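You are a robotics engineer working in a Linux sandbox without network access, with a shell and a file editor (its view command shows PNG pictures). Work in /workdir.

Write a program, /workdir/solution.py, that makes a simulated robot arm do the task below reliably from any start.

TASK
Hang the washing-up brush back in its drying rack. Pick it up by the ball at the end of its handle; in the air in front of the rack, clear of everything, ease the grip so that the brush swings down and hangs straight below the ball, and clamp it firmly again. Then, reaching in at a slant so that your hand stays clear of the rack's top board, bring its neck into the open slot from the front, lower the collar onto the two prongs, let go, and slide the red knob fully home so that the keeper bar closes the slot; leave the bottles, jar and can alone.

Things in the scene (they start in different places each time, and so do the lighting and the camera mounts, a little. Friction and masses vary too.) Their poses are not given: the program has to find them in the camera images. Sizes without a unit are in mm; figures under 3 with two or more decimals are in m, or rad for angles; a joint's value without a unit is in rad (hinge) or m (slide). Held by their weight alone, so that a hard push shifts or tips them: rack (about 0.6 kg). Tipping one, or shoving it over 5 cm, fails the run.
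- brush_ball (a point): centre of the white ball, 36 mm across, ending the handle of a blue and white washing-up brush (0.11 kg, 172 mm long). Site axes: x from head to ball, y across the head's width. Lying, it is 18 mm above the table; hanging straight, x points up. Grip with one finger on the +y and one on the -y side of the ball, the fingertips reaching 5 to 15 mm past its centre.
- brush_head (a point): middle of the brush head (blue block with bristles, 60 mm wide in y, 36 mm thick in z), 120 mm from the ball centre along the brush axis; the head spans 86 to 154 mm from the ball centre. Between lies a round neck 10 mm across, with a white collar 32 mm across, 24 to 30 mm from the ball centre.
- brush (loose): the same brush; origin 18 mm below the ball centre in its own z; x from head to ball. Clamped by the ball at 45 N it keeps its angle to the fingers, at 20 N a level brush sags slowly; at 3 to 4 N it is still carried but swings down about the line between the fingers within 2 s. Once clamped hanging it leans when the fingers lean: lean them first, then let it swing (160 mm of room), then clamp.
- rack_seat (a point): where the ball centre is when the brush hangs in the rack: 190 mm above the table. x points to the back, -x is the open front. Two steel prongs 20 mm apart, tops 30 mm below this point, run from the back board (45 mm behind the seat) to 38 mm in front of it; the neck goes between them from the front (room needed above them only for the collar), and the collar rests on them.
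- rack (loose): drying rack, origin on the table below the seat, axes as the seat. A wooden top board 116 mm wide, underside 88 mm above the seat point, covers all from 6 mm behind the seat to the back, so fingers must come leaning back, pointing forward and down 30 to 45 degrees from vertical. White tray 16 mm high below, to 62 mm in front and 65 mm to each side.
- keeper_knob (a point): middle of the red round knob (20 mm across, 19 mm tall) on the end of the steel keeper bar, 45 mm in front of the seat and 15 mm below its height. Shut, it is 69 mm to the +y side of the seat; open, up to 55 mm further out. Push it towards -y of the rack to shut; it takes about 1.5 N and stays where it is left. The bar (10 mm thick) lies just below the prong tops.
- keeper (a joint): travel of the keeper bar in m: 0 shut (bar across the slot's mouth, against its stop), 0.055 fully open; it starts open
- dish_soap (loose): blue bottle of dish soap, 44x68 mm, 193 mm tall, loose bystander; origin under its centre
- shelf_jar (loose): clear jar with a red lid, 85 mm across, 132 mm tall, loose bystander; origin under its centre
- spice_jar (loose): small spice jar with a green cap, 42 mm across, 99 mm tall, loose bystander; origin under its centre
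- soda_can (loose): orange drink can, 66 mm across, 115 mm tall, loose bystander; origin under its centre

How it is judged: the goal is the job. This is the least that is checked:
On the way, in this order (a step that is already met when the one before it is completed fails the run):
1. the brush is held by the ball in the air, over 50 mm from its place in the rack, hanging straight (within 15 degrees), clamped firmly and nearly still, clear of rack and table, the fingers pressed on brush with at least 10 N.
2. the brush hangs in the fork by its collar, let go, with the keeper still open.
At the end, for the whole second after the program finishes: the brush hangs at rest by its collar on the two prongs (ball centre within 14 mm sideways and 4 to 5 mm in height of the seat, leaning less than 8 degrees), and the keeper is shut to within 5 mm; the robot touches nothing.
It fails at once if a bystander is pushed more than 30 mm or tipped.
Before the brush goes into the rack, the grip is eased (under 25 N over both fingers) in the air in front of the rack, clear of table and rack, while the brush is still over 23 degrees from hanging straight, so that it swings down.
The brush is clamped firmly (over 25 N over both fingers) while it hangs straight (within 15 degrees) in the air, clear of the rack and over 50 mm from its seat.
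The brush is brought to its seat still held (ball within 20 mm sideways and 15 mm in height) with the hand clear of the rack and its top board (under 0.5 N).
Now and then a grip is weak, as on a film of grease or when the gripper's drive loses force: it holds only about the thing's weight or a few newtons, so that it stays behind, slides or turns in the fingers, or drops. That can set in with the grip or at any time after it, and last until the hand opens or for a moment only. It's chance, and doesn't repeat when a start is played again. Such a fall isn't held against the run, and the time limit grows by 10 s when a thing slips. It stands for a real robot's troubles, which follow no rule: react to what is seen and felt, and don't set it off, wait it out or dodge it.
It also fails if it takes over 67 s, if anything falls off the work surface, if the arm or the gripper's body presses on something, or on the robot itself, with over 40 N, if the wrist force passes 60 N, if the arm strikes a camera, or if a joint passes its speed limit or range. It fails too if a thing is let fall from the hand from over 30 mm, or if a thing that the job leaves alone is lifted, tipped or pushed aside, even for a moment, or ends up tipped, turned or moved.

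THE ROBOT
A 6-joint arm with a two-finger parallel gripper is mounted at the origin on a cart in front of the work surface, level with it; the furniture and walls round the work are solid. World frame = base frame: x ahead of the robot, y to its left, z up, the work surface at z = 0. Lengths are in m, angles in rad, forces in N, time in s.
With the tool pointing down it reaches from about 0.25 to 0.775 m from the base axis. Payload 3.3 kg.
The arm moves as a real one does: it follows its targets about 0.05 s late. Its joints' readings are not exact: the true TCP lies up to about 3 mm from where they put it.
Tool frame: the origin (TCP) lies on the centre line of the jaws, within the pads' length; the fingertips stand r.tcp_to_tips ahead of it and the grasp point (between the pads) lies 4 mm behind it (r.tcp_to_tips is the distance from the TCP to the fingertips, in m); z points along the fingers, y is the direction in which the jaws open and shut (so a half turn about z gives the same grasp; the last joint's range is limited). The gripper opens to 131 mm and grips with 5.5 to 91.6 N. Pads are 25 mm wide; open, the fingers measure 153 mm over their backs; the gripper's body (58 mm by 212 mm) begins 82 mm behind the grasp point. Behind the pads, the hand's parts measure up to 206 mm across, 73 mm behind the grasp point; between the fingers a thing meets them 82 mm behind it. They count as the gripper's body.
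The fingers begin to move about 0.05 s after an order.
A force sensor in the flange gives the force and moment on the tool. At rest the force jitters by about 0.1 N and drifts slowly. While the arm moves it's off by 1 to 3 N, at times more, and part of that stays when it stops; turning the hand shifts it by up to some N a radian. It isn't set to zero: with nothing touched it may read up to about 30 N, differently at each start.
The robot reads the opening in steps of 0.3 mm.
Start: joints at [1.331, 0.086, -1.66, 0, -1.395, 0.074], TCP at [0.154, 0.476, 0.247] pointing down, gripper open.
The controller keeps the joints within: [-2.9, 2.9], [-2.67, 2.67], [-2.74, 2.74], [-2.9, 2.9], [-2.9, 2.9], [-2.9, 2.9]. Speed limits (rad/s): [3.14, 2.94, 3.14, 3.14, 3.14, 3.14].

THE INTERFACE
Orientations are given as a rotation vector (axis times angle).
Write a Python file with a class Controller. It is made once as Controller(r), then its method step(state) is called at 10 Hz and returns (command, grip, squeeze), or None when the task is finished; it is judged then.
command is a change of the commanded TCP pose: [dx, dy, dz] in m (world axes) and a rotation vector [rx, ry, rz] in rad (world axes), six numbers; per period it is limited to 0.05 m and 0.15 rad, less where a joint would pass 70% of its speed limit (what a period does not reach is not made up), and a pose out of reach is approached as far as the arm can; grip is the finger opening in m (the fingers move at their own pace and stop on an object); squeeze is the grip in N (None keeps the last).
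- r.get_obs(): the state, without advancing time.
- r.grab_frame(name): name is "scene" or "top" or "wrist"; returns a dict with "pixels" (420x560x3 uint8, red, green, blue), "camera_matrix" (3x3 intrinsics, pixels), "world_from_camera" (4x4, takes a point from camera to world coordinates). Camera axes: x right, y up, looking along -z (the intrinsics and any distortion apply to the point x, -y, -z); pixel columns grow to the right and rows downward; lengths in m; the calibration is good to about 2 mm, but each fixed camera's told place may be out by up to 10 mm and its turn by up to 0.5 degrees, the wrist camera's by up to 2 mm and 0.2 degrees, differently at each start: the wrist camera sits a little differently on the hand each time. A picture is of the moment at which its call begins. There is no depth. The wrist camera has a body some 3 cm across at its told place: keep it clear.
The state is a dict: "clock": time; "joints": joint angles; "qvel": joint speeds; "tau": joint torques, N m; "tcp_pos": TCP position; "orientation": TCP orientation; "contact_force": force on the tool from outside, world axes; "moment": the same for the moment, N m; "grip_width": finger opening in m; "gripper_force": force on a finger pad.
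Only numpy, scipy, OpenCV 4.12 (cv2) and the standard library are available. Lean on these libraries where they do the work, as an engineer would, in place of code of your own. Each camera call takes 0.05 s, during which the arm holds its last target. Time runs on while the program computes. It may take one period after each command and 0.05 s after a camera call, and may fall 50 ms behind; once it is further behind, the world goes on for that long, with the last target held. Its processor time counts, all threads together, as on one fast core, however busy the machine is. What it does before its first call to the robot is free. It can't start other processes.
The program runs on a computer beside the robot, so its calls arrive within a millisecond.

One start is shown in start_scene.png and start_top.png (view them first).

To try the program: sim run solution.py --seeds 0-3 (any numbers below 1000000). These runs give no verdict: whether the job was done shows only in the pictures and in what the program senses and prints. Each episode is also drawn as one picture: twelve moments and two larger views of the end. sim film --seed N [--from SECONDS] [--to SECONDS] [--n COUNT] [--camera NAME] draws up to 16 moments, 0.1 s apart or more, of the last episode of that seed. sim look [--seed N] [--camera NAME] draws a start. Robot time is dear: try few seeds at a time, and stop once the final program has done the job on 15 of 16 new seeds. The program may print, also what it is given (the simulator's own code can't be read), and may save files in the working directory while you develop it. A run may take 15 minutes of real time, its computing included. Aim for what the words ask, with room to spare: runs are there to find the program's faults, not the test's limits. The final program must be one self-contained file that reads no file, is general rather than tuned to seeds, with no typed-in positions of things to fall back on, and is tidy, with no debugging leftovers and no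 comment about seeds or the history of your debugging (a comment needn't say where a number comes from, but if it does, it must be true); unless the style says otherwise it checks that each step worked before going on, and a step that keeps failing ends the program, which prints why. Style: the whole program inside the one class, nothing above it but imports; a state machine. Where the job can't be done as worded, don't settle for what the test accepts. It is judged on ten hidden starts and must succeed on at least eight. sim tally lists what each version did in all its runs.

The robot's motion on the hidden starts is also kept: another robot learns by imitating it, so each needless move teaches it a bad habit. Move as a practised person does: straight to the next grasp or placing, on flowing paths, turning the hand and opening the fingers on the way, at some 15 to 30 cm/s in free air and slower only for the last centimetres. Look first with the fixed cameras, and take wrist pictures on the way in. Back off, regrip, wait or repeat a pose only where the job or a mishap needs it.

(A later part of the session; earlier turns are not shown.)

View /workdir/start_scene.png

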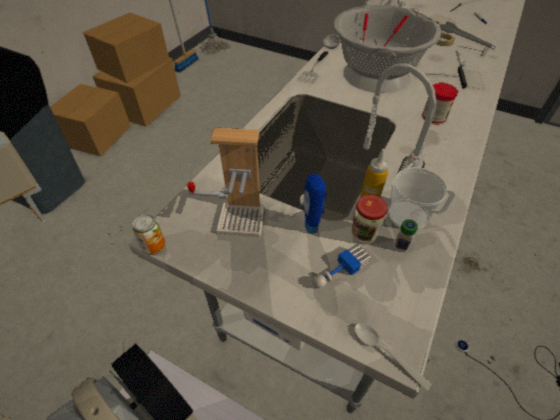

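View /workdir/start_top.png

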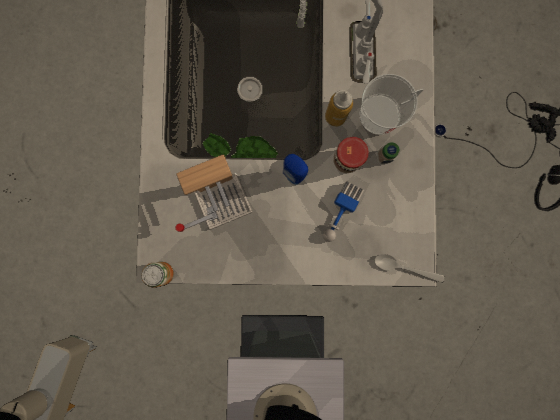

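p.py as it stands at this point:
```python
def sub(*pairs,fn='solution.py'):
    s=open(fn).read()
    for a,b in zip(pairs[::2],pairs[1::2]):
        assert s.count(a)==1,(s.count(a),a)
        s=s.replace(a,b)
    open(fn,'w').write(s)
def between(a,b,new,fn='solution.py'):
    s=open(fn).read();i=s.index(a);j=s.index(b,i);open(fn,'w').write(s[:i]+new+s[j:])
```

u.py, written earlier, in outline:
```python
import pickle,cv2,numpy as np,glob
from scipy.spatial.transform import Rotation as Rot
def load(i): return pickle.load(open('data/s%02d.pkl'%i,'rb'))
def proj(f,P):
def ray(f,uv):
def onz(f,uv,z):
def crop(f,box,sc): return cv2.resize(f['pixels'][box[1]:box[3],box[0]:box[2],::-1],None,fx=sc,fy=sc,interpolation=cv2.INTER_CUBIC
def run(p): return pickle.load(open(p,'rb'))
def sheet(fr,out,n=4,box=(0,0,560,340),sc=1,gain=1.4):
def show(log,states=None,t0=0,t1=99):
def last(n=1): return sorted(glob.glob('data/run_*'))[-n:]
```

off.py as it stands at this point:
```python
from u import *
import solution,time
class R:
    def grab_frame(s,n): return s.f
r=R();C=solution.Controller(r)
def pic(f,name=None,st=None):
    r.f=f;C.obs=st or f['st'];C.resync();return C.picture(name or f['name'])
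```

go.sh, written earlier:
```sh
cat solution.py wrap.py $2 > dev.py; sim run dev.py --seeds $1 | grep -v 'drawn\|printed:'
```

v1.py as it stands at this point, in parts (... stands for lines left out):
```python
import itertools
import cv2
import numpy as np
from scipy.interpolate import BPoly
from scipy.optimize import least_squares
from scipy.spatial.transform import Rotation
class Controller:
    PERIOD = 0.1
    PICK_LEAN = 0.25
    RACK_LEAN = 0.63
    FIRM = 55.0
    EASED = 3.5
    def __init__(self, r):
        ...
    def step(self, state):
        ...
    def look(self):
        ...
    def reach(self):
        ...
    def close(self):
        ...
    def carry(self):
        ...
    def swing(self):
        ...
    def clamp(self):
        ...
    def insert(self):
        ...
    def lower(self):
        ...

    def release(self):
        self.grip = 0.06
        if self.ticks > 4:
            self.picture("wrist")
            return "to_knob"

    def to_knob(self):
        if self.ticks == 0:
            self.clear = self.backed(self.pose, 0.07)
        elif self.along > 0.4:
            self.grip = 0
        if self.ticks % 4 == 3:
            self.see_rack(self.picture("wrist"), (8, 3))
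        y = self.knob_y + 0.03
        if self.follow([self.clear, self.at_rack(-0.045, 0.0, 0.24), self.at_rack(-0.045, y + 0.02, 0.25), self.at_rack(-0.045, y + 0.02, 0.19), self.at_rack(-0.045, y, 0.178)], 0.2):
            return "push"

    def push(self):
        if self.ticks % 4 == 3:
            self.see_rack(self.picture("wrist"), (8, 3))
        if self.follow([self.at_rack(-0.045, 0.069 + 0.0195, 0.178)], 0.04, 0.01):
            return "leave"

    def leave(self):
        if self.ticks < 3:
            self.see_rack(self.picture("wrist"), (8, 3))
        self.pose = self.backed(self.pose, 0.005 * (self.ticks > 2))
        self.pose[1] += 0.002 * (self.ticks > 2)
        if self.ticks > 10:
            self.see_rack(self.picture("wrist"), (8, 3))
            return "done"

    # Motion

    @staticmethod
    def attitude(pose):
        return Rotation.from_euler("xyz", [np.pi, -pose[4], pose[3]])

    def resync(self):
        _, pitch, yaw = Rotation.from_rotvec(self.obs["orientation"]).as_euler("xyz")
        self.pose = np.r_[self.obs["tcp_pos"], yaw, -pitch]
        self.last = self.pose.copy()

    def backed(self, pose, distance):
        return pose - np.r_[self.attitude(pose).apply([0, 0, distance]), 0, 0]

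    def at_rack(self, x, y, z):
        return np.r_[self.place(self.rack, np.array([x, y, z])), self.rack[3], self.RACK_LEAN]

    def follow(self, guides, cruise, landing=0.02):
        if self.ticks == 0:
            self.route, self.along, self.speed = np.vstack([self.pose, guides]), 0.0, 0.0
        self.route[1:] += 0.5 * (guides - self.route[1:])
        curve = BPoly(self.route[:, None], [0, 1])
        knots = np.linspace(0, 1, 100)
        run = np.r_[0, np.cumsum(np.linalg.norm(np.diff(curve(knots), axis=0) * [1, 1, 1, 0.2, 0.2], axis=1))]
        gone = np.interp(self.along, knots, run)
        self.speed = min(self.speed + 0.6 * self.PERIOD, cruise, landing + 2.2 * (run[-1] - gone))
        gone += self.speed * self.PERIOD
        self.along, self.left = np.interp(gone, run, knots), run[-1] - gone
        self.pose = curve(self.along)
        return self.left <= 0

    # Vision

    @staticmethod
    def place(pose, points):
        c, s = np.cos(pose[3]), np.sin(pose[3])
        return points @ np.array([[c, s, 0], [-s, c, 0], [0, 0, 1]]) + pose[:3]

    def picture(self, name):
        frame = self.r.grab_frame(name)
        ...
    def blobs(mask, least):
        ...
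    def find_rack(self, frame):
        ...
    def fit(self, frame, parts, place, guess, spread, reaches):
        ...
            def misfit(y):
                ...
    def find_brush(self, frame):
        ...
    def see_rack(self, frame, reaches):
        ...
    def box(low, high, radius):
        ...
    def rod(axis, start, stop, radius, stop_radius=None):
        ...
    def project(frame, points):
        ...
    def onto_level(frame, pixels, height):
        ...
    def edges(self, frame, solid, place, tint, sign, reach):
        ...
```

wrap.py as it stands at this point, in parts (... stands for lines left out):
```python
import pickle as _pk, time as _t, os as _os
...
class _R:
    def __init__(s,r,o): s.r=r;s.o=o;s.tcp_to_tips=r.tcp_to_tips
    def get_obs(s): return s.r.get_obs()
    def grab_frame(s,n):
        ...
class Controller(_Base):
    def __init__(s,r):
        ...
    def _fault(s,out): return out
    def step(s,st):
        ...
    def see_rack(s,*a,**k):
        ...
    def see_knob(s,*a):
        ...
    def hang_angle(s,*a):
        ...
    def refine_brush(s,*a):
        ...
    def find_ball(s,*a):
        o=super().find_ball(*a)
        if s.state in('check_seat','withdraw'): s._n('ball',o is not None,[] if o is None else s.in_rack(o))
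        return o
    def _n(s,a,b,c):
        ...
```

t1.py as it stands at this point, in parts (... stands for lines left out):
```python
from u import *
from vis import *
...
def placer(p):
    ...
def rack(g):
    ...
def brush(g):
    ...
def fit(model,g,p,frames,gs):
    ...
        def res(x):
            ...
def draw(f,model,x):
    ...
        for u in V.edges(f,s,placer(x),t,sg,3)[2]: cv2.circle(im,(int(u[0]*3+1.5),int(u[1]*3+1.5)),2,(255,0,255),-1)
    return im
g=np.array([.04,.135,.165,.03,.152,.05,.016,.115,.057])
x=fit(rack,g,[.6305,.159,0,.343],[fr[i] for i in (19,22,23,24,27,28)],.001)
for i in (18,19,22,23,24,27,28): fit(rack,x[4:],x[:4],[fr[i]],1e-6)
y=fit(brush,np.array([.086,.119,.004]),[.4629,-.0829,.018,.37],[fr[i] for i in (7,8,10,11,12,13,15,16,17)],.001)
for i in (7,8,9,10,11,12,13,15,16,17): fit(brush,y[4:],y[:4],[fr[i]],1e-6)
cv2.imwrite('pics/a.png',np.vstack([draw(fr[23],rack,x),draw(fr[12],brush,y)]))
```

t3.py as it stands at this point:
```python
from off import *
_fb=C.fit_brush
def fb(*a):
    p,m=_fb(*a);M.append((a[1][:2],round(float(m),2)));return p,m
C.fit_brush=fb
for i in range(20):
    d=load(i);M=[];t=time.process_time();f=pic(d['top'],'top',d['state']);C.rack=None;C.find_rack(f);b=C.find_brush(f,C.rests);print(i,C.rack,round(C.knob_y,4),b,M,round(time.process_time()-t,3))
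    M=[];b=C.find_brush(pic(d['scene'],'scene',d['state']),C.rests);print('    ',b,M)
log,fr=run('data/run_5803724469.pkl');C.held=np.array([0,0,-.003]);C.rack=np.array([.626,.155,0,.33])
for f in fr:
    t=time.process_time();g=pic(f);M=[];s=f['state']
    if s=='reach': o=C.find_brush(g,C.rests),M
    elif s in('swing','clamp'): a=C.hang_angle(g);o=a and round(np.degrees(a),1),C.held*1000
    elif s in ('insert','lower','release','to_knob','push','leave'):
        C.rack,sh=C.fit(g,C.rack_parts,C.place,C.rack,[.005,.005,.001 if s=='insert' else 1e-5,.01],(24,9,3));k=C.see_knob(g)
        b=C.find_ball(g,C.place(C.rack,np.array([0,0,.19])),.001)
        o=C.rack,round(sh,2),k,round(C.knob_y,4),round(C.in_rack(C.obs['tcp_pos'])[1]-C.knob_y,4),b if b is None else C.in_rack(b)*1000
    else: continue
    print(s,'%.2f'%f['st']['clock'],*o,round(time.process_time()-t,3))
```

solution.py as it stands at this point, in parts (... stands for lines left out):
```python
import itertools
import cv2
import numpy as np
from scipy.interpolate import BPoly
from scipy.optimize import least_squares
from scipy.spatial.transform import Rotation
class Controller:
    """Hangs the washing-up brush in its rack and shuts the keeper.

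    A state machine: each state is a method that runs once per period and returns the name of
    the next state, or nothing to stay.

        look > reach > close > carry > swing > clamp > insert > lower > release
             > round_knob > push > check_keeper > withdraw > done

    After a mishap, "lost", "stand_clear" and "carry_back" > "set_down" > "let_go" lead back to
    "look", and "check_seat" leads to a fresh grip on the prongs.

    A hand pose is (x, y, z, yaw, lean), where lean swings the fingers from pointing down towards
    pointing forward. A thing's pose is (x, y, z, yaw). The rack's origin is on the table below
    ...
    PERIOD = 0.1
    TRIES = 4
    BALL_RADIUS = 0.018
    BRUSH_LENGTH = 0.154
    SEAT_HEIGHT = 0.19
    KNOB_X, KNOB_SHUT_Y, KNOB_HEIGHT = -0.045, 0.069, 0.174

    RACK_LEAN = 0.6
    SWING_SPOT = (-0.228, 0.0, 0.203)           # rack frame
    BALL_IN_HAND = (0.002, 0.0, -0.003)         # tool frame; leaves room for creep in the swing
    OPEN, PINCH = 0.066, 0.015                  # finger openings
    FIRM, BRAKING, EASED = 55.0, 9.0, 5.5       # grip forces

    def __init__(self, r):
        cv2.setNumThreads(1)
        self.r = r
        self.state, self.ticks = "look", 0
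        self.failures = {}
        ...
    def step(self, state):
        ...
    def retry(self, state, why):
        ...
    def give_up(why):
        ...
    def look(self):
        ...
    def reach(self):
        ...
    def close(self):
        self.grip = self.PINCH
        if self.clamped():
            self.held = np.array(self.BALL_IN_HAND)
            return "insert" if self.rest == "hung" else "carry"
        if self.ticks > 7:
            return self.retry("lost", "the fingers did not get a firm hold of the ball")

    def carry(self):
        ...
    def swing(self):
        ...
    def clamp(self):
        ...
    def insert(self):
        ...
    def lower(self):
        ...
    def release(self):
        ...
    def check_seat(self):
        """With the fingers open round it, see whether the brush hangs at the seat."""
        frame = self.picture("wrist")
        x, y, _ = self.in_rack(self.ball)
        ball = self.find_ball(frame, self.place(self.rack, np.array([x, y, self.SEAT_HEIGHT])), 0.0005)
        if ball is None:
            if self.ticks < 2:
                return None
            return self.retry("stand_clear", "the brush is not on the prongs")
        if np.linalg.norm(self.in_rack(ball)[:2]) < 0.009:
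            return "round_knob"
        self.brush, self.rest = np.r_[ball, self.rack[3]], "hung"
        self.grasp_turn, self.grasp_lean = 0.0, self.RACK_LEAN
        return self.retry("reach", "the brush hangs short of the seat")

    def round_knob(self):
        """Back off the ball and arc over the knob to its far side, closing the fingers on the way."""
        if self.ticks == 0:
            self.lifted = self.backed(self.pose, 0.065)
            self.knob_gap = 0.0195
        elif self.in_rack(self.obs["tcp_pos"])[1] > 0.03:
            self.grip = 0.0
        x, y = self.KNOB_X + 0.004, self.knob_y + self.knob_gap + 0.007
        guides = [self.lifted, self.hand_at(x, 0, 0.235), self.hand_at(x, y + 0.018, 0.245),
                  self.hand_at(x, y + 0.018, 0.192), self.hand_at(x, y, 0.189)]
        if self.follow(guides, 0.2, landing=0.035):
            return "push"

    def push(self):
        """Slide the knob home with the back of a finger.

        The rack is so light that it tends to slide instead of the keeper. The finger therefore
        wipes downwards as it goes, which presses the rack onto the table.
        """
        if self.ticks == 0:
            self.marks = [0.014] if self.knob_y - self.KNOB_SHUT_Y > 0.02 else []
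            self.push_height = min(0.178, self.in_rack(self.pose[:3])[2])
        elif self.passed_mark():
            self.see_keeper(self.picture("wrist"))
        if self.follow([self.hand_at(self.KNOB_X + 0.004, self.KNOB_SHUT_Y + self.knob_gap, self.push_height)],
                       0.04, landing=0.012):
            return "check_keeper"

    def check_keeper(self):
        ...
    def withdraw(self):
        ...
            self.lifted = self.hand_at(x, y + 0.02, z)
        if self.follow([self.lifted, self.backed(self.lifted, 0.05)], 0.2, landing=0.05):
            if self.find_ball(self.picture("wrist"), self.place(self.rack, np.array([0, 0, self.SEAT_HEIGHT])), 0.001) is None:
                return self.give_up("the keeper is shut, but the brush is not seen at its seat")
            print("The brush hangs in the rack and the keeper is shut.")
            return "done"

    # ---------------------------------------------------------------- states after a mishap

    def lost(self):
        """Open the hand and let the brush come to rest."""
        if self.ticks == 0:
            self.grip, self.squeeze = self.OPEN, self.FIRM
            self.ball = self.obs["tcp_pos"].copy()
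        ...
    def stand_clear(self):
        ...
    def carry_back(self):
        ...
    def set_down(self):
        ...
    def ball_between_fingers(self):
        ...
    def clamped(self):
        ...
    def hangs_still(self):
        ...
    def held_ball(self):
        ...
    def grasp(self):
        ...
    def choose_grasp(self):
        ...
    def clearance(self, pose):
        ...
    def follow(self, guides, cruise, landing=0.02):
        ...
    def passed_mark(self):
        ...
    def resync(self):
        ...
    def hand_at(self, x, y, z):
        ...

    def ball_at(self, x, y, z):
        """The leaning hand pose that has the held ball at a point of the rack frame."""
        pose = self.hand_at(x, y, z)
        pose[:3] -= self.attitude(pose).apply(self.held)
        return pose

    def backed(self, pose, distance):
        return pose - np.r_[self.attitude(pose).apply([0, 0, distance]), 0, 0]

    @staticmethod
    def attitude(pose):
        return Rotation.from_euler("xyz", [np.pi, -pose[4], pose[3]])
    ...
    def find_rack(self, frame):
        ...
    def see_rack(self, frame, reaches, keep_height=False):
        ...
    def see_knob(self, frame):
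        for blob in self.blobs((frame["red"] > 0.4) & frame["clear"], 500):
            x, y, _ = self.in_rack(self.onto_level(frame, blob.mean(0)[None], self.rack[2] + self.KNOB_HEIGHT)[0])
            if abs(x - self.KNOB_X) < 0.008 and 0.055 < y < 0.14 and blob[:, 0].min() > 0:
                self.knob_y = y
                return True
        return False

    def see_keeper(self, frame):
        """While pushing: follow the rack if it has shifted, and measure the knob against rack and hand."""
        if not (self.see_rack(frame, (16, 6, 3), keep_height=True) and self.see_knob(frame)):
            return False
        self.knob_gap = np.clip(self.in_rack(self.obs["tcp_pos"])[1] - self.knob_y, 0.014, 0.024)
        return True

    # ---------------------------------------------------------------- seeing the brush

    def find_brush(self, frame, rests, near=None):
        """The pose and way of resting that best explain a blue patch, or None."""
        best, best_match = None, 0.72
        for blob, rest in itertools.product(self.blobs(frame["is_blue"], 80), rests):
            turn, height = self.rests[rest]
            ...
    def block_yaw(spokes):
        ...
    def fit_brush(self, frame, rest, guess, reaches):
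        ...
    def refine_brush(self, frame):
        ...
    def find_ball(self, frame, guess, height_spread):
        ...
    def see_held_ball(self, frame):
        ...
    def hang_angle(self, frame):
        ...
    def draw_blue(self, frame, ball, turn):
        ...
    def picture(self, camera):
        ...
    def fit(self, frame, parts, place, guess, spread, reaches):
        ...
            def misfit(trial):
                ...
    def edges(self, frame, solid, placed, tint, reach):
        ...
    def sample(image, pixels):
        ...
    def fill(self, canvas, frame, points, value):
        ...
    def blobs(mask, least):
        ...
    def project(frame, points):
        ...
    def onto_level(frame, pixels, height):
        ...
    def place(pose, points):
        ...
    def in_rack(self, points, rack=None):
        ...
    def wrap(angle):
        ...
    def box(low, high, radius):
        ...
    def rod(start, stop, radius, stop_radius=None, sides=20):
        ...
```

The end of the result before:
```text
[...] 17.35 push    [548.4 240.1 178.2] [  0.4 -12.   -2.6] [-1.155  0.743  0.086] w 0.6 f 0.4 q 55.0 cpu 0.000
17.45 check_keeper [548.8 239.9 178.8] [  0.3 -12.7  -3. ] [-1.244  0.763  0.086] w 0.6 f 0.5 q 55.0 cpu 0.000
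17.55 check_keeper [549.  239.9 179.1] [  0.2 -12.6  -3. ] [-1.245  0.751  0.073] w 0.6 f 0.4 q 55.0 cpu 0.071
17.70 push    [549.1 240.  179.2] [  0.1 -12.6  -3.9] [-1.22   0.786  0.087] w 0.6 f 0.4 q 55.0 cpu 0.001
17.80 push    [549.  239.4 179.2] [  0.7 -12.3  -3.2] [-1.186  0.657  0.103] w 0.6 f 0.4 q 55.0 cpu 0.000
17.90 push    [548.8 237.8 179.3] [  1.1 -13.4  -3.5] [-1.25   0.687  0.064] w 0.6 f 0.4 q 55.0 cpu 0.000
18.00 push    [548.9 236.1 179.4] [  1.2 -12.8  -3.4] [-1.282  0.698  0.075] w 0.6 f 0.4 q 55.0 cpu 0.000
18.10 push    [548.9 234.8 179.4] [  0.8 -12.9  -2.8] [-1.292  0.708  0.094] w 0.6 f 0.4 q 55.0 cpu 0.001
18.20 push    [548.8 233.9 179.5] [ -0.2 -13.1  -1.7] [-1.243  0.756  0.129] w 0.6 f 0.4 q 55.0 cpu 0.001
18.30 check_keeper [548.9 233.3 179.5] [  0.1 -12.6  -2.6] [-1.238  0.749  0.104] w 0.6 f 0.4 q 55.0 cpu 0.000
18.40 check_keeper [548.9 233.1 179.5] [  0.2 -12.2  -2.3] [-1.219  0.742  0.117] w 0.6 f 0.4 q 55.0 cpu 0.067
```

```bash
cd /workdir; python3 - <<'E'
from p import *
between('    def round_knob(','    # ---------------------------------------------------------------- states after','''    def to_knob(self):
        """Back off the ball, cross over to the knob and come down astride it."""
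        if self.ticks == 0:
            self.lifted = self.backed(self.pose, 0.07)
            self.marks = [0.04]
        elif self.passed_mark():
            self.grip = self.ASTRIDE
            frame = self.picture("wrist")
            self.see_rack(frame, (8, 3), keep_height=True)
            self.see_knob(frame)
        astride = self.ball_at(self.KNOB_X + 0.002, self.knob_y, self.KNOB_HEIGHT + 0.006, sideways_only=True)
        above = self.backed(astride, 0.07)
        if self.follow([self.lifted, self.lifted, above, above, astride], 0.2):
            return "pinch"

    def pinch(self):
        self.grip, self.squeeze = 0.01, self.ON_KNOB
        if 0.016 < self.obs["grip_width"] < 0.023 and self.obs["gripper_force"] > 2:
            return "slide"
        if self.ticks > 7:
            print(f"{self.obs['clock']:.1f} s: the fingers missed the knob")
            return "withdraw"

    def slide(self):
        """Slide the knob home.

        The rack is so light that a bare push turns it instead of moving the keeper. Pinching the
        knob keeps it from turning, and bearing down a little keeps it from sliding.
        """
        if self.ticks == 0:
            self.lifted = self.pose - [0, 0, 0.0012, 0, 0]
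        home = self.ball_at(self.KNOB_X + 0.002, self.KNOB_SHUT_Y - 0.0007, 0, sideways_only=True)
        home[2] = self.lifted[2]
        if self.follow([self.lifted, home], 0.06, landing=0.012):
            return "unpinch"

    def unpinch(self):
        if self.ticks > 0:
            self.grip = self.ASTRIDE
        if self.obs["grip_width"] > self.ASTRIDE - 0.01 or self.ticks > 10:
            return "withdraw"

    def withdraw(self):
        if self.ticks == 0:
            self.grip = self.ASTRIDE
            self.lifted = self.backed(self.pose, 0.05)
        if self.follow([self.lifted], 0.2, landing=0.05):
            return "check_keeper"

    def check_keeper(self):
        frame = self.picture("wrist")
        if not (self.see_rack(frame, (16, 6, 3), keep_height=True) and self.see_knob(frame)):
            return self.retry("check_keeper", "the knob is not seen")
        if self.knob_y - self.KNOB_SHUT_Y > 0.0025:
            return self.retry("to_knob", "the keeper is not fully home")
        if self.find_ball(frame, self.place(self.rack, np.array([0, 0, self.SEAT_HEIGHT])), 0.0005) is None:
            return self.give_up("the keeper is shut, but the brush is not seen at its seat")
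        print("The brush hangs in the rack and the keeper is shut.")
        return "done"

''')
between('    def see_keeper(','    # ---------------------------------------------------------------- seeing the brush','')
sub('return "round_knob"','return "to_knob"','round_knob > push > check_keeper > withdraw > done','check_seat > to_knob > pinch > slide > unpinch > withdraw > check_keeper > done',
'OPEN, PINCH = 0.066, 0.015                  #','OPEN, ASTRIDE, SHUT = 0.066, 0.042, 0.01    #','self.grip = self.PINCH','self.grip = self.SHUT','self.grip, self.squeeze = 0.01,','self.grip, self.squeeze = self.SHUT,',
'FIRM, BRAKING, EASED = 55.0, 9.0, 5.5       # grip forces','FIRM, ON_KNOB, BRAKING, EASED = 55.0, 15.0, 9.0, 5.5    # grip forces',
'self.ball_at(self.KNOB_X + 0.002, self.knob_y, self.KNOB_HEIGHT + 0.006, sideways_only=True)','self.at_knob(self.knob_y)',
'self.ball_at(self.KNOB_X + 0.002, self.KNOB_SHUT_Y - 0.0007, 0, sideways_only=True)','self.at_knob(self.KNOB_SHUT_Y - 0.0007)',
'''    def backed(self''','''    def at_knob(self, y):
        """The hand pose astride the knob; the held ball has shown where the camera sees the jaws' middle."""
        return self.hand_at(self.KNOB_X + 0.002, y + self.held[1], self.KNOB_HEIGHT + 0.006)

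    def backed(self''',
'''            self.lifted = self.backed(self.pose, 0.07)
            self.marks''','''            self.lifted = self.backed(self.pose, 0.055 * (self.in_rack(self.pose[:3])[1] < 0.03))
            self.marks''','above = self.backed(astride, 0.07)','above = self.backed(astride, 0.06)',
'''(frame["red"] > 0.4) & frame["clear"], 500''','''frame["red"] > 0.45, 500''')
sub("('check_seat','withdraw')","('check_seat','check_keeper')",fn='wrap.py')
E
python3 - <<'E'
from u import *
for p in last(2):
    log,fr=run(p);show(log,('swing',))
    f=[f for f in fr if f['state']=='swing'][0];rgb=f['pixels'].astype(float);print(rgb[300,140:160])
E
sh go.sh 5; python3 - <<'E'
from u import *
for p in last(1):
    log,fr=run(p);print(p);notes(log);show(log,('to_knob','pinch','slide','unpinch','check_keeper','withdraw'));sheet(fr[-9:],'pics/a.png',3)
E
```

View /workdir/pics/a.png

```text
6.05 swing   [415.8  81.3 199. ] [-11.4   2.2  -7. ] [-0.233  1.34   0.007] w 34.5 f 55.0 q 9.0 cpu 0.092
6.20 swing   [416.5  81.8 199.7] [-11.3   1.6  -5.9] [-0.198  1.151 -0.021] w 35.4 f 9.0 q 9.0 cpu 0.000
6.30 swing   [416.7  81.8 199.9] [-10.8   1.4  -6.3] [-0.202  1.123 -0.028] w 35.4 f 9.0 q 9.0 cpu 0.000
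6.40 swing   [416.7  81.7 199.9] [-12.6   0.2  -6.6] [-0.326  1.494 -0.051] w 35.4 f 9.0 q 9.0 cpu 0.000
6.50 swing   [416.8  81.6 199.9] [-12.7   0.8  -5.3] [-0.25   1.312 -0.049] w 35.4 f 9.0 q 9.0 cpu 0.000
6.60 swing   [416.8  81.6 199.9] [-12.3   1.   -5.4] [-0.25   1.246 -0.036] w 35.4 f 9.0 q 9.0 cpu 0.000
6.70 swing   [416.8  81.6 199.9] [-12.3   0.6  -6.1] [-0.249  1.26  -0.027] w 35.4 f 9.0 q 5.5 cpu 0.000
6.80 swing   [417.   81.7 200. ] [-11.6   1.4  -5.7] [-0.211  1.167 -0.018] w 35.4 f 5.5 q 5.5 cpu 0.000
6.90 swing   [417.1  81.7 200.1] [-10.9   1.4  -5.5] [-0.188  1.093 -0.027] w 35.4 f 5.5 q 5.5 cpu 0.092
7.05 swing   [417.1  81.7 200. ] [-11.7   1.2  -5.6] [-0.241  1.27  -0.029] w 35.4 f 5.5 q 5.5 cpu 0.066
7.20 swing   [417.   81.6 199.6] [-11.5   0.8  -5.8] [-0.246  1.274 -0.025] w 35.4 f 5.5 q 5.5 cpu 0.092
7.35 swing   [417.   81.6 199.6] [-11.1   1.3  -5.7] [-0.219  1.157 -0.014] w 35.4 f 5.5 q 5.5 cpu 0.080
7.50 swing   [417.   81.6 199.6] [-11.2   1.5  -5.9] [-0.209  1.191 -0.022] w 35.4 f 5.5 q 5.5 cpu 0.076
7.65 swing   [417.   81.6 199.6] [-11.2   1.3  -6. ] [-0.227  1.219 -0.017] w 35.4 f 5.5 q 55.0 cpu 0.087
[[122. 114. 100.]
 [ 94.  88.  79.]
 [ 80.  75.  70.]
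 [ 78.  73.  68.]
 [ 74.  70.  65.]
 [ 72.  68.  64.]
 [ 72.  68.  63.]
 [ 73.  68.  64.]
 [ 72.  68.  63.]
 [ 72.  68.  63.]
 [ 73.  68.  63.]
 [ 72.  67.  63.]
 [ 73.  68.  64.]
 [ 73.  68.  64.]
 [ 73.  68.  64.]
 [ 73.  68.  63.]
 [ 73.  69.  64.]
 [ 75.  70.  65.]
 [ 77.  72.  68.]
 [ 77.  73.  67.]]
6.85 swing   [417.   95.7 199.2] [  2.2 -12.5  -4.7] [-1.319  0.824 -0.063] w 34.5 f 55.0 q 9.0 cpu 0.082
7.00 swing   [417.1  97.4 199.8] [  1.9 -12.4  -3.1] [-1.199  0.593 -0.05 ] w 35.4 f 9.0 q 9.0 cpu 0.000
7.10 swing   [417.2  97.5 199.9] [  2.9 -12.5  -4.5] [-1.218  0.604 -0.067] w 35.4 f 9.0 q 9.0 cpu 0.000
7.20 swing   [417.2  97.5 199.8] [  0.2 -13.5  -4.8] [-1.433  1.066 -0.06 ] w 35.4 f 9.0 q 9.0 cpu 0.000
7.30 swing   [417.2  97.5 199.9] [  0.6 -13.8  -2.9] [-1.327  0.791 -0.057] w 35.4 f 9.0 q 9.0 cpu 0.000
7.40 swing   [417.2  97.6 199.9] [  0.8 -13.7  -3.3] [-1.316  0.764 -0.048] w 35.4 f 9.0 q 9.0 cpu 0.000
7.50 swing   [417.2  97.6 199.8] [  1.  -13.6  -4.4] [-1.333  0.823 -0.049] w 35.4 f 9.0 q 5.5 cpu 0.000
7.60 swing   [417.2  97.7 199.9] [  1.7 -13.2  -4.6] [-1.274  0.656 -0.05 ] w 35.4 f 5.5 q 5.5 cpu 0.000
7.70 swing   [417.2  97.7 199.9] [  1.7 -13.3  -3.6] [-1.227  0.576 -0.059] w 35.4 f 5.5 q 5.5 cpu 0.075
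7.85 swing   [417.2  97.7 199.9] [  1.3 -13.4  -4.6] [-1.316  0.764 -0.055] w 35.4 f 5.5 q 5.5 cpu 0.074
8.00 swing   [417.2  97.7 199.8] [  0.7 -13.6  -4. ] [-1.344  0.835 -0.051] w 35.4 f 5.5 q 5.5 cpu 0.053
8.15 swing   [417.2  97.7 199.8] [  0.9 -13.6  -4.1] [-1.312  0.776 -0.04 ] w 35.4 f 5.5 q 5.5 cpu 0.088
8.30 swing   [417.2  97.7 199.8] [  1.3 -13.4  -3.9] [-1.272  0.698 -0.043] w 35.4 f 5.5 q 5.5 cpu 0.103
8.45 swing   [417.2  97.7 199.8] [  1.1 -13.4  -3.9] [-1.308  0.756 -0.043] w 35.4 f 5.5 q 5.5 cpu 0.078
8.60 swing   [417.2  97.7 199.9] [  0.9 -13.2  -4.2] [-1.318  0.793 -0.067] w 35.4 f 5.5 q 5.5 cpu 0.080
8.75 swing   [417.2  97.7 199.9] [  1.5 -13.3  -4. ] [-1.277  0.71  -0.052] w 35.4 f 5.5 q 5.5 cpu 0.103
8.90 swing   [417.2  97.7 199.9] [  1.  -13.5  -3.9] [-1.305  0.758 -0.056] w 35.4 f 5.5 q 5.5 cpu 0.080
9.05 swing   [417.2  97.7 199.9] [  1.2 -13.3  -4.1] [-1.306  0.758 -0.065] w 35.4 f 5.5 q 55.0 cpu 0.090
[[74. 69. 60.]
 [67. 62. 55.]
 [55. 51. 46.]
 [56. 52. 45.]
 [55. 52. 46.]
 [55. 52. 45.]
 [55. 51. 45.]
 [55. 52. 45.]
 [55. 51. 45.]
 [65. 61. 53.]
 [76. 71. 62.]
 [79. 73. 64.]
 [82. 76. 68.]
 [82. 76. 68.]
 [82. 76. 67.]
 [82. 76. 67.]
 [82. 76. 67.]
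 [82. 75. 67.]
 [83. 76. 68.]
 [83. 77. 67.]]
seed 5: ran (18.35 s)
  peaks (forces smoothed over 0.04 s; joint_speed as a share of its limit): {'wrist_N': 11.63, 'joint_speed': 0.25}
    The brush hangs in the rack and the keeper is shut.
    data/run_6549251671.pkl look@0.0 reach@0.1 close@4.2 carry@4.7 swing@6.8 clamp@9.2 insert@9.6 lower@11.8 release@12.3 check_seat@12.7 to_knob@12.8 pinch@14.6 slide@14.8 unpinch@15.8 withdraw@16.2 check_keeper@16.9 maxcpu 0.094
1 run
data/run_6549251671.pkl
2.95 reach brush flat wrist [ 464.9 -130.9   20.8 -450.5]
3.40 reach brush flat wrist [ 464.7 -131.4   20.8 -450.8]
6.85 swing ang 116 [ 1.1  0.2 -1.7]
7.70 swing ang 36 [-2.2  0.2 -0.6]
7.85 swing ang 12 [-2.4  0.3 -0.6]
8.00 swing ang None [-2.8  0.3 -0.6]
8.15 swing ang -12 [-2.8  0.2 -0.5]
8.30 swing ang 7 [-3.   0.3 -0.4]
8.45 swing ang 6 [-3.   0.3 -0.2]
8.60 swing ang 0 [-3.2  0.4 -0.2]
8.75 swing ang 4 [-3.4  0.1  0.6]
8.90 swing ang 2 [-3.4  0.2  0.7]
9.05 swing ang 2 [-3.5  0.1  0.8]
9.40 clamp ang 3 [-3.5  0.1  0.9]
10.05 insert rack True [624.1 191.6   2.1 394.9]
10.05 insert knob True [ 107.8 -113.4]
10.50 insert rack True [624.3 191.8   1.5 390.6]
10.50 insert knob True [ 108.  -109.7]
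12.65 check_seat ball True [  1.3  -0.3 190. ]
13.80 to_knob rack True [623.8 190.7   1.5 406.7]
13.80 to_knob knob True [107.8  -3.7]
16.85 check_keeper rack True [626.8 189.3   1.5 402.3]
16.85 check_keeper knob True [70.5 -0.8]
16.85 check_keeper ball True [3.2e+00 1.0e-01 1.9e+02]
12.80 to_knob [626.8 192.7 195.4] [  1.3 -13.3  -1.2] [-1.149  0.637 -0.057] w 58.0 f 0.0 q 55.0 cpu 0.000
12.90 to_knob [625.3 192.2 195.7] [  1.8 -12.7  -3.6] [-1.204  0.548 -0.089] w 58.0 f 0.0 q 55.0 cpu 0.001
13.00 to_knob [620.8 190.8 200.9] [  0.4 -13.5  -3.9] [-1.237  0.617 -0.065] w 58.0 f 0.0 q 55.0 cpu 0.000
13.10 to_knob [613.4 189.4 212.1] [  1.3 -11.6  -4. ] [-1.241  0.575 -0.068] w 58.0 f 0.0 q 55.0 cpu 0.000
13.20 to_knob [601.7 190.9 225.2] [  2.5 -11.9  -4.5] [-1.202  0.457 -0.135] w 58.0 f 0.0 q 55.0 cpu 0.001
13.30 to_knob [585.9 198.8 234.2] [  1.  -12.   -1.6] [-1.167  0.483 -0.116] w 58.0 f 0.0 q 55.0 cpu 0.000
13.40 to_knob [569.6 211.2 236.1] [  0.6 -12.   -0.7] [-1.162  0.589 -0.066] w 58.0 f 0.0 q 55.0 cpu 0.001
13.50 to_knob [553.8 224.5 233.7] [  1.4 -13.1  -1.6] [-1.194  0.588 -0.062] w 58.0 f 0.0 q 55.0 cpu 0.000
13.60 to_knob [539.2 238.1 229.2] [  0.7 -11.6  -1.6] [-1.171  0.576 -0.069] w 58.0 f 0.0 q 55.0 cpu 0.001
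13.70 to_knob [529.2 251.6 223.8] [  1.  -12.4  -4.2] [-1.178  0.656 -0.046] w 58.0 f 0.0 q 55.0 cpu 0.001
13.80 to_knob [525.7 261.8 218.3] [  0.9 -12.7  -1.4] [-1.139  0.551 -0.053] w 58.0 f 0.0 q 55.0 cpu 0.048
13.95 to_knob [527.7 267.5 208.6] [  1.2 -12.8  -1. ] [-1.124  0.629 -0.03 ] w 52.9 f 0.0 q 55.0 cpu 0.001
14.05 to_knob [530.8 270.  200.9] [  1.7 -13.6  -2.8] [-1.219  0.584 -0.063] w 43.3 f 0.0 q 55.0 cpu 0.000
14.15 to_knob [533.4 270.5 192.9] [  0.8 -12.9  -1.5] [-1.195  0.581 -0.065] w 42.2 f 0.0 q 55.0 cpu 0.001
14.25 to_knob [535.6 270.8 187.1] [  2.5 -12.8  -2.7] [-1.173  0.573 -0.071] w 41.9 f 0.0 q 55.0 cpu 0.000
14.35 to_knob [537.1 271.  182.9] [  1.3 -13.   -2.8] [-1.209  0.596 -0.039] w 41.9 f 0.0 q 55.0 cpu 0.002
14.45 to_knob [538.6 271.6 180.3] [  1.1 -13.   -2.2] [-1.201  0.609 -0.041] w 41.9 f 0.0 q 55.0 cpu 0.000
14.55 pinch   [540.2 272.4 179.8] [  1.  -13.1  -1.5] [-1.191  0.598 -0.033] w 41.9 f 0.0 q 15.0 cpu 0.001
14.65 pinch   [541.  272.6 180.5] [  1.8 -12.6  -2. ] [-1.179  0.587 -0.053] w 36.8 f 0.0 q 15.0 cpu 0.000
14.75 pinch   [541.2 272.7 180.7] [  1.2 -13.1  -3. ] [-1.276  0.611 -0.074] w 19.5 f 15.0 q 15.0 cpu 0.000
14.85 slide   [541.2 272.6 180.7] [  1.  -12.8  -3.1] [-1.192  0.73   0.002] w 19.5 f 15.0 q 15.0 cpu 0.000
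14.95 slide   [542.5 270.5 180.8] [ -0.1 -11.7  -2.6] [-0.948  0.981  0.123] w 19.5 f 15.0 q 15.0 cpu 0.000
15.05 slide   [545.2 265.7 180.7] [ -1.4 -11.1   3.3] [-0.773  0.508  0.131] w 19.5 f 15.0 q 15.0 cpu 0.001
15.15 slide   [548.1 260.1 180.7] [ -0.9 -11.7   5.5] [-0.734  0.292  0.088] w 19.5 f 15.0 q 15.0 cpu 0.000
15.25 slide   [550.8 254.5 180.6] [ -3.2 -12.3   8.3] [-0.632  0.191  0.055] w 19.5 f 15.0 q 15.0 cpu 0.000
15.35 slide   [553.3 249.4 180.6] [ -1.7 -12.9   6.9] [-0.71   0.088  0.03 ] w 19.5 f 15.0 q 15.0 cpu 0.000
15.45 slide   [555.1 245.4 180.6] [ -2.4 -13.2   8.7] [-0.69   0.127  0.029] w 19.5 f 15.0 q 15.0 cpu 0.001
15.55 slide   [556.5 242.3 180.6] [ -2.6 -12.9   8.6] [-0.684  0.101  0.018] w 19.5 f 15.0 q 15.0 cpu 0.001
15.65 slide   [557.5 239.9 180.6] [ -1.9 -13.5   8.9] [-0.685  0.085  0.019] w 19.5 f 15.0 q 15.0 cpu 0.000
15.75 slide   [558.4 238.1 180.6] [ -3.  -13.    8.6] [-0.716  0.157  0.042] w 19.5 f 15.0 q 15.0 cpu 0.002
15.85 unpinch [558.9 236.9 180.6] [ -0.8 -10.9   7.2] [-0.397  0.046  0.188] w 19.5 f 15.0 q 15.0 cpu 0.000
15.95 unpinch [559.  236.6 180.7] [ -1.8 -10.3   7.1] [-0.384  0.087  0.24 ] w 19.5 f 15.0 q 15.0 cpu 0.000
16.05 unpinch [559.  236.5 180.5] [  1.8 -12.2  -0.6] [-1.125  0.447 -0.056] w 24.6 f 0.0 q 15.0 cpu 0.000
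16.15 unpinch [559.  236.5 180.5] [  1.2 -13.1  -1.2] [-1.167  0.547 -0.039] w 39.1 f 0.0 q 15.0 cpu 0.000
16.25 withdraw [558.9 236.6 180.6] [  1.4 -13.4  -2.8] [-1.238  0.573 -0.071] w 41.6 f 0.0 q 15.0 cpu 0.002
16.35 withdraw [558.3 236.3 182.9] [  2.  -13.3  -2. ] [-1.233  0.543 -0.077] w 41.9 f 0.0 q 15.0 cpu 0.001
16.45 withdraw [553.9 233.7 188.7] [  3.  -12.8  -2.4] [-1.182  0.561 -0.092] w 41.9 f 0.0 q 15.0 cpu 0.000
16.55 withdraw [547.5 230.  198.6] [  1.5 -13.1  -4.1] [-1.196  0.586 -0.077] w 41.9 f 0.0 q 15.0 cpu 0.000
16.65 withdraw [541.6 227.5 209.8] [  0.1 -12.5  -1.1] [-1.126  0.605 -0.05 ] w 41.9 f 0.0 q 15.0 cpu 0.000
16.75 withdraw [536.8 226.1 217.4] [  0.5 -14.   -0.4] [-1.223  0.6   -0.066] w 41.9 f 0.0 q 15.0 cpu 0.000
16.85 check_keeper [533.1 225.2 221.6] [  1.1 -12.7  -1.8] [-1.156  0.586 -0.057] w 41.9 f 0.0 q 15.0 cpu 0.094
```

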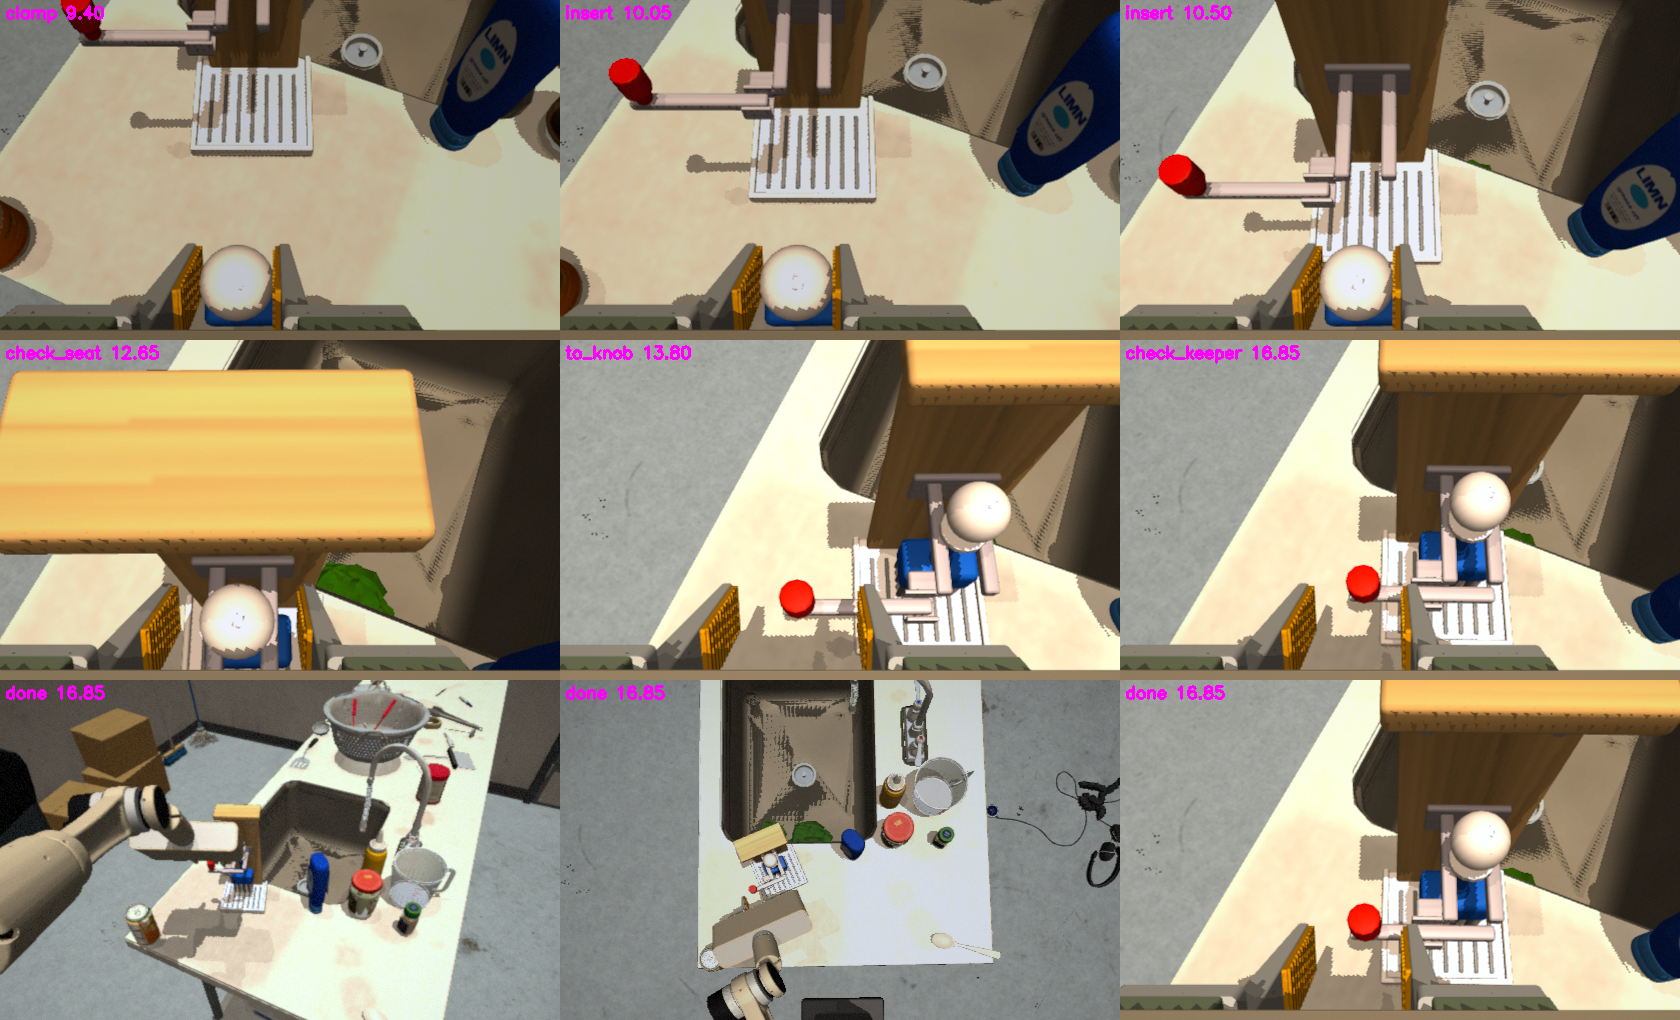

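```bash
cd /workdir; cat > t4.py <<'E'
from off import *
from scipy.optimize import least_squares
V=C
def rack(g):
    px,pz0,pz1,pw,qz,bw,bz,bx,t0,t1,tw,tz0,tz1=g
    return [(V.box((.045,-bw,bz),(bx,bw,.25),.001),'wood'),(V.box((px,-pw,pz0),(.046,pw,pz1),.0015),'steel'),
      (V.box((-.038,.01,qz),(.042,.02,.16),.0015),'steel'),(V.box((-.038,-.02,qz),(.042,-.01,.16),.0015),'steel'),(V.box((t0,-tw,tz0),(t1,tw,tz1),.003),'wood')]
def fit(model,g,p,frames,gs):
    x=np.r_[p,g]
    for reach in (10,5,3,3):
        ms=model(x[4:]);obs=[]
        for f in frames:
            for k,(s,t) in enumerate(ms):
                P,N,U,n=V.edges(f,s,V.place(x,s),t,reach)
                lo,hi=s.min(0),s.max(0);obs.append((f,k,(P-lo)/(hi-lo),N,U))
        def res(x):
            ms=model(x[4:]);out=[(x[4:]-g)/gs]
            for f,k,W,N,U in obs:
                s=ms[k][0];lo,hi=s.min(0),s.max(0);out.append(((V.project(f,V.place(x,lo+W*(hi-lo)))-U)*N).sum(1))
            return np.concatenate(out)
        r=least_squares(res,x,loss='cauchy',f_scale=.7,x_scale=.001);x=r.x
    print((x*1000).round(1),np.median(abs(r.fun)).round(2),len(r.fun));return x
def draw(f,model,x):
    im=np.clip(crop(f,(0,0,560,330),2)*1.3,0,255).astype(np.uint8)
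    for s,t in model(x[4:]):
        cv2.polylines(im,[cv2.convexHull((V.project(f,V.place(x,s))*2+.5).round().astype(np.int32))],True,(0,255,0))
        for u in V.edges(f,s,V.place(x,s),t,3)[2]: cv2.circle(im,(int(u[0]*2+1),int(u[1]*2+1)),2,(255,0,255),-1)
    return im
log,fr=run('data/run_5803724469.pkl');F=[pic(f) for f in fr if 11<f['st']['clock']<17]
g=np.array([.039,.136,.164,.03,.15,.0497,.011,.056,.006,.059,.058,.278,.288])
x=fit(rack,g,[.6295,.1588,0.001,.337],F,.001)
for f in F: fit(rack,x[4:],x[:4],[f],1e-6)
log,fr=run('data/run_6549251671.pkl');G=[pic(f) for f in fr if 10<f['st']['clock'] and f['name']=='wrist']
ys=[fit(rack,x[4:],[.6243,.1918,0.0015,.391],[f],1e-6) for f in G]
cv2.imwrite('pics/a.png',np.vstack([np.hstack([draw(G[i],rack,ys[i]) for i in (1,2)]),np.hstack([draw(G[i],rack,ys[i]) for i in (3,4)])]))
E
python3 t4.py
```

View /workdir/pics/a.png

```text
[629.8 158.6  11.4 340.   38.4 126.2 152.9  30.  140.6  49.5   0.7  56.1   5.2  58.5  58.3 268.8 282.8] 0.36 2257
[628.1 158.3  14.3 341.3  38.4 126.2 152.9  30.  140.6  49.5   0.7  56.1   5.2  58.5  58.3 268.8 282.8] 0.11 232
[629.3 158.4  12.5 339.7  38.4 126.2 152.9  30.  140.6  49.5   0.7  56.1   5.2  58.5  58.3 268.8 282.8] 0.21 254
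[629.8 158.6  11.5 339.2  38.4 126.2 152.9  30.  140.6  49.5   0.7  56.1   5.2  58.5  58.3 268.8 282.8] 0.29 284
[629.7 158.5  11.3 340.2  38.4 126.2 152.9  30.  140.6  49.5   0.7  56.1   5.2  58.5  58.3 268.8 282.8] 0.39 292
[629.8 158.5  11.3 340.3  38.4 126.2 152.9  30.  140.6  49.5   0.7  56.1   5.2  58.5  58.3 268.8 282.8] 0.44 302
[629.8 158.6  11.4 340.6  38.4 126.2 152.9  30.  140.6  49.5   0.7  56.1   5.2  58.5  58.3 268.8 282.8] 0.36 323
[629.5 158.8  12.  340.3  38.4 126.2 152.9  30.  140.6  49.5   0.7  56.1   5.2  58.5  58.3 268.8 282.8] 0.16 313
[630.2 158.5  10.9 341.6  38.4 126.2 152.9  30.  140.6  49.5   0.7  56.1   5.2  58.5  58.3 268.8 282.8] 0.14 192
[630.8 158.3  10.4 343.7  38.4 126.2 152.9  30.  140.6  49.5   0.7  56.1   5.2  58.5  58.3 268.8 282.8] 0.2 171
[623.7 191.   12.9 399.7  38.4 126.2 152.9  30.  140.6  49.5   0.7  56.1   5.2  58.5  58.3 268.8 282.8] 0.22 178
[624.  191.1  12.9 397.1  38.4 126.2 152.9  30.  140.6  49.5   0.7  56.1   5.2  58.5  58.3 268.8 282.8] 0.26 246
[623.3 191.   12.4 398.1  38.4 126.2 152.9  30.  140.6  49.5   0.7  56.1   5.2  58.5  58.3 268.8 282.8] 0.43 302
[624.  191.2  11.7 397.1  38.4 126.2 152.9  30.  140.6  49.5   0.7  56.1   5.2  58.5  58.3 268.8 282.8] 0.11 178
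[626.7 189.6  12.3 394.2  38.4 126.2 152.9  30.  140.6  49.5   0.7  56.1   5.2  58.5  58.3 268.8 282.8] 0.19 210
[626.6 189.6  12.4 395.   38.4 126.2 152.9  30.  140.6  49.5   0.7  56.1   5.2  58.5  58.3 268.8 282.8] 0.18 210
```

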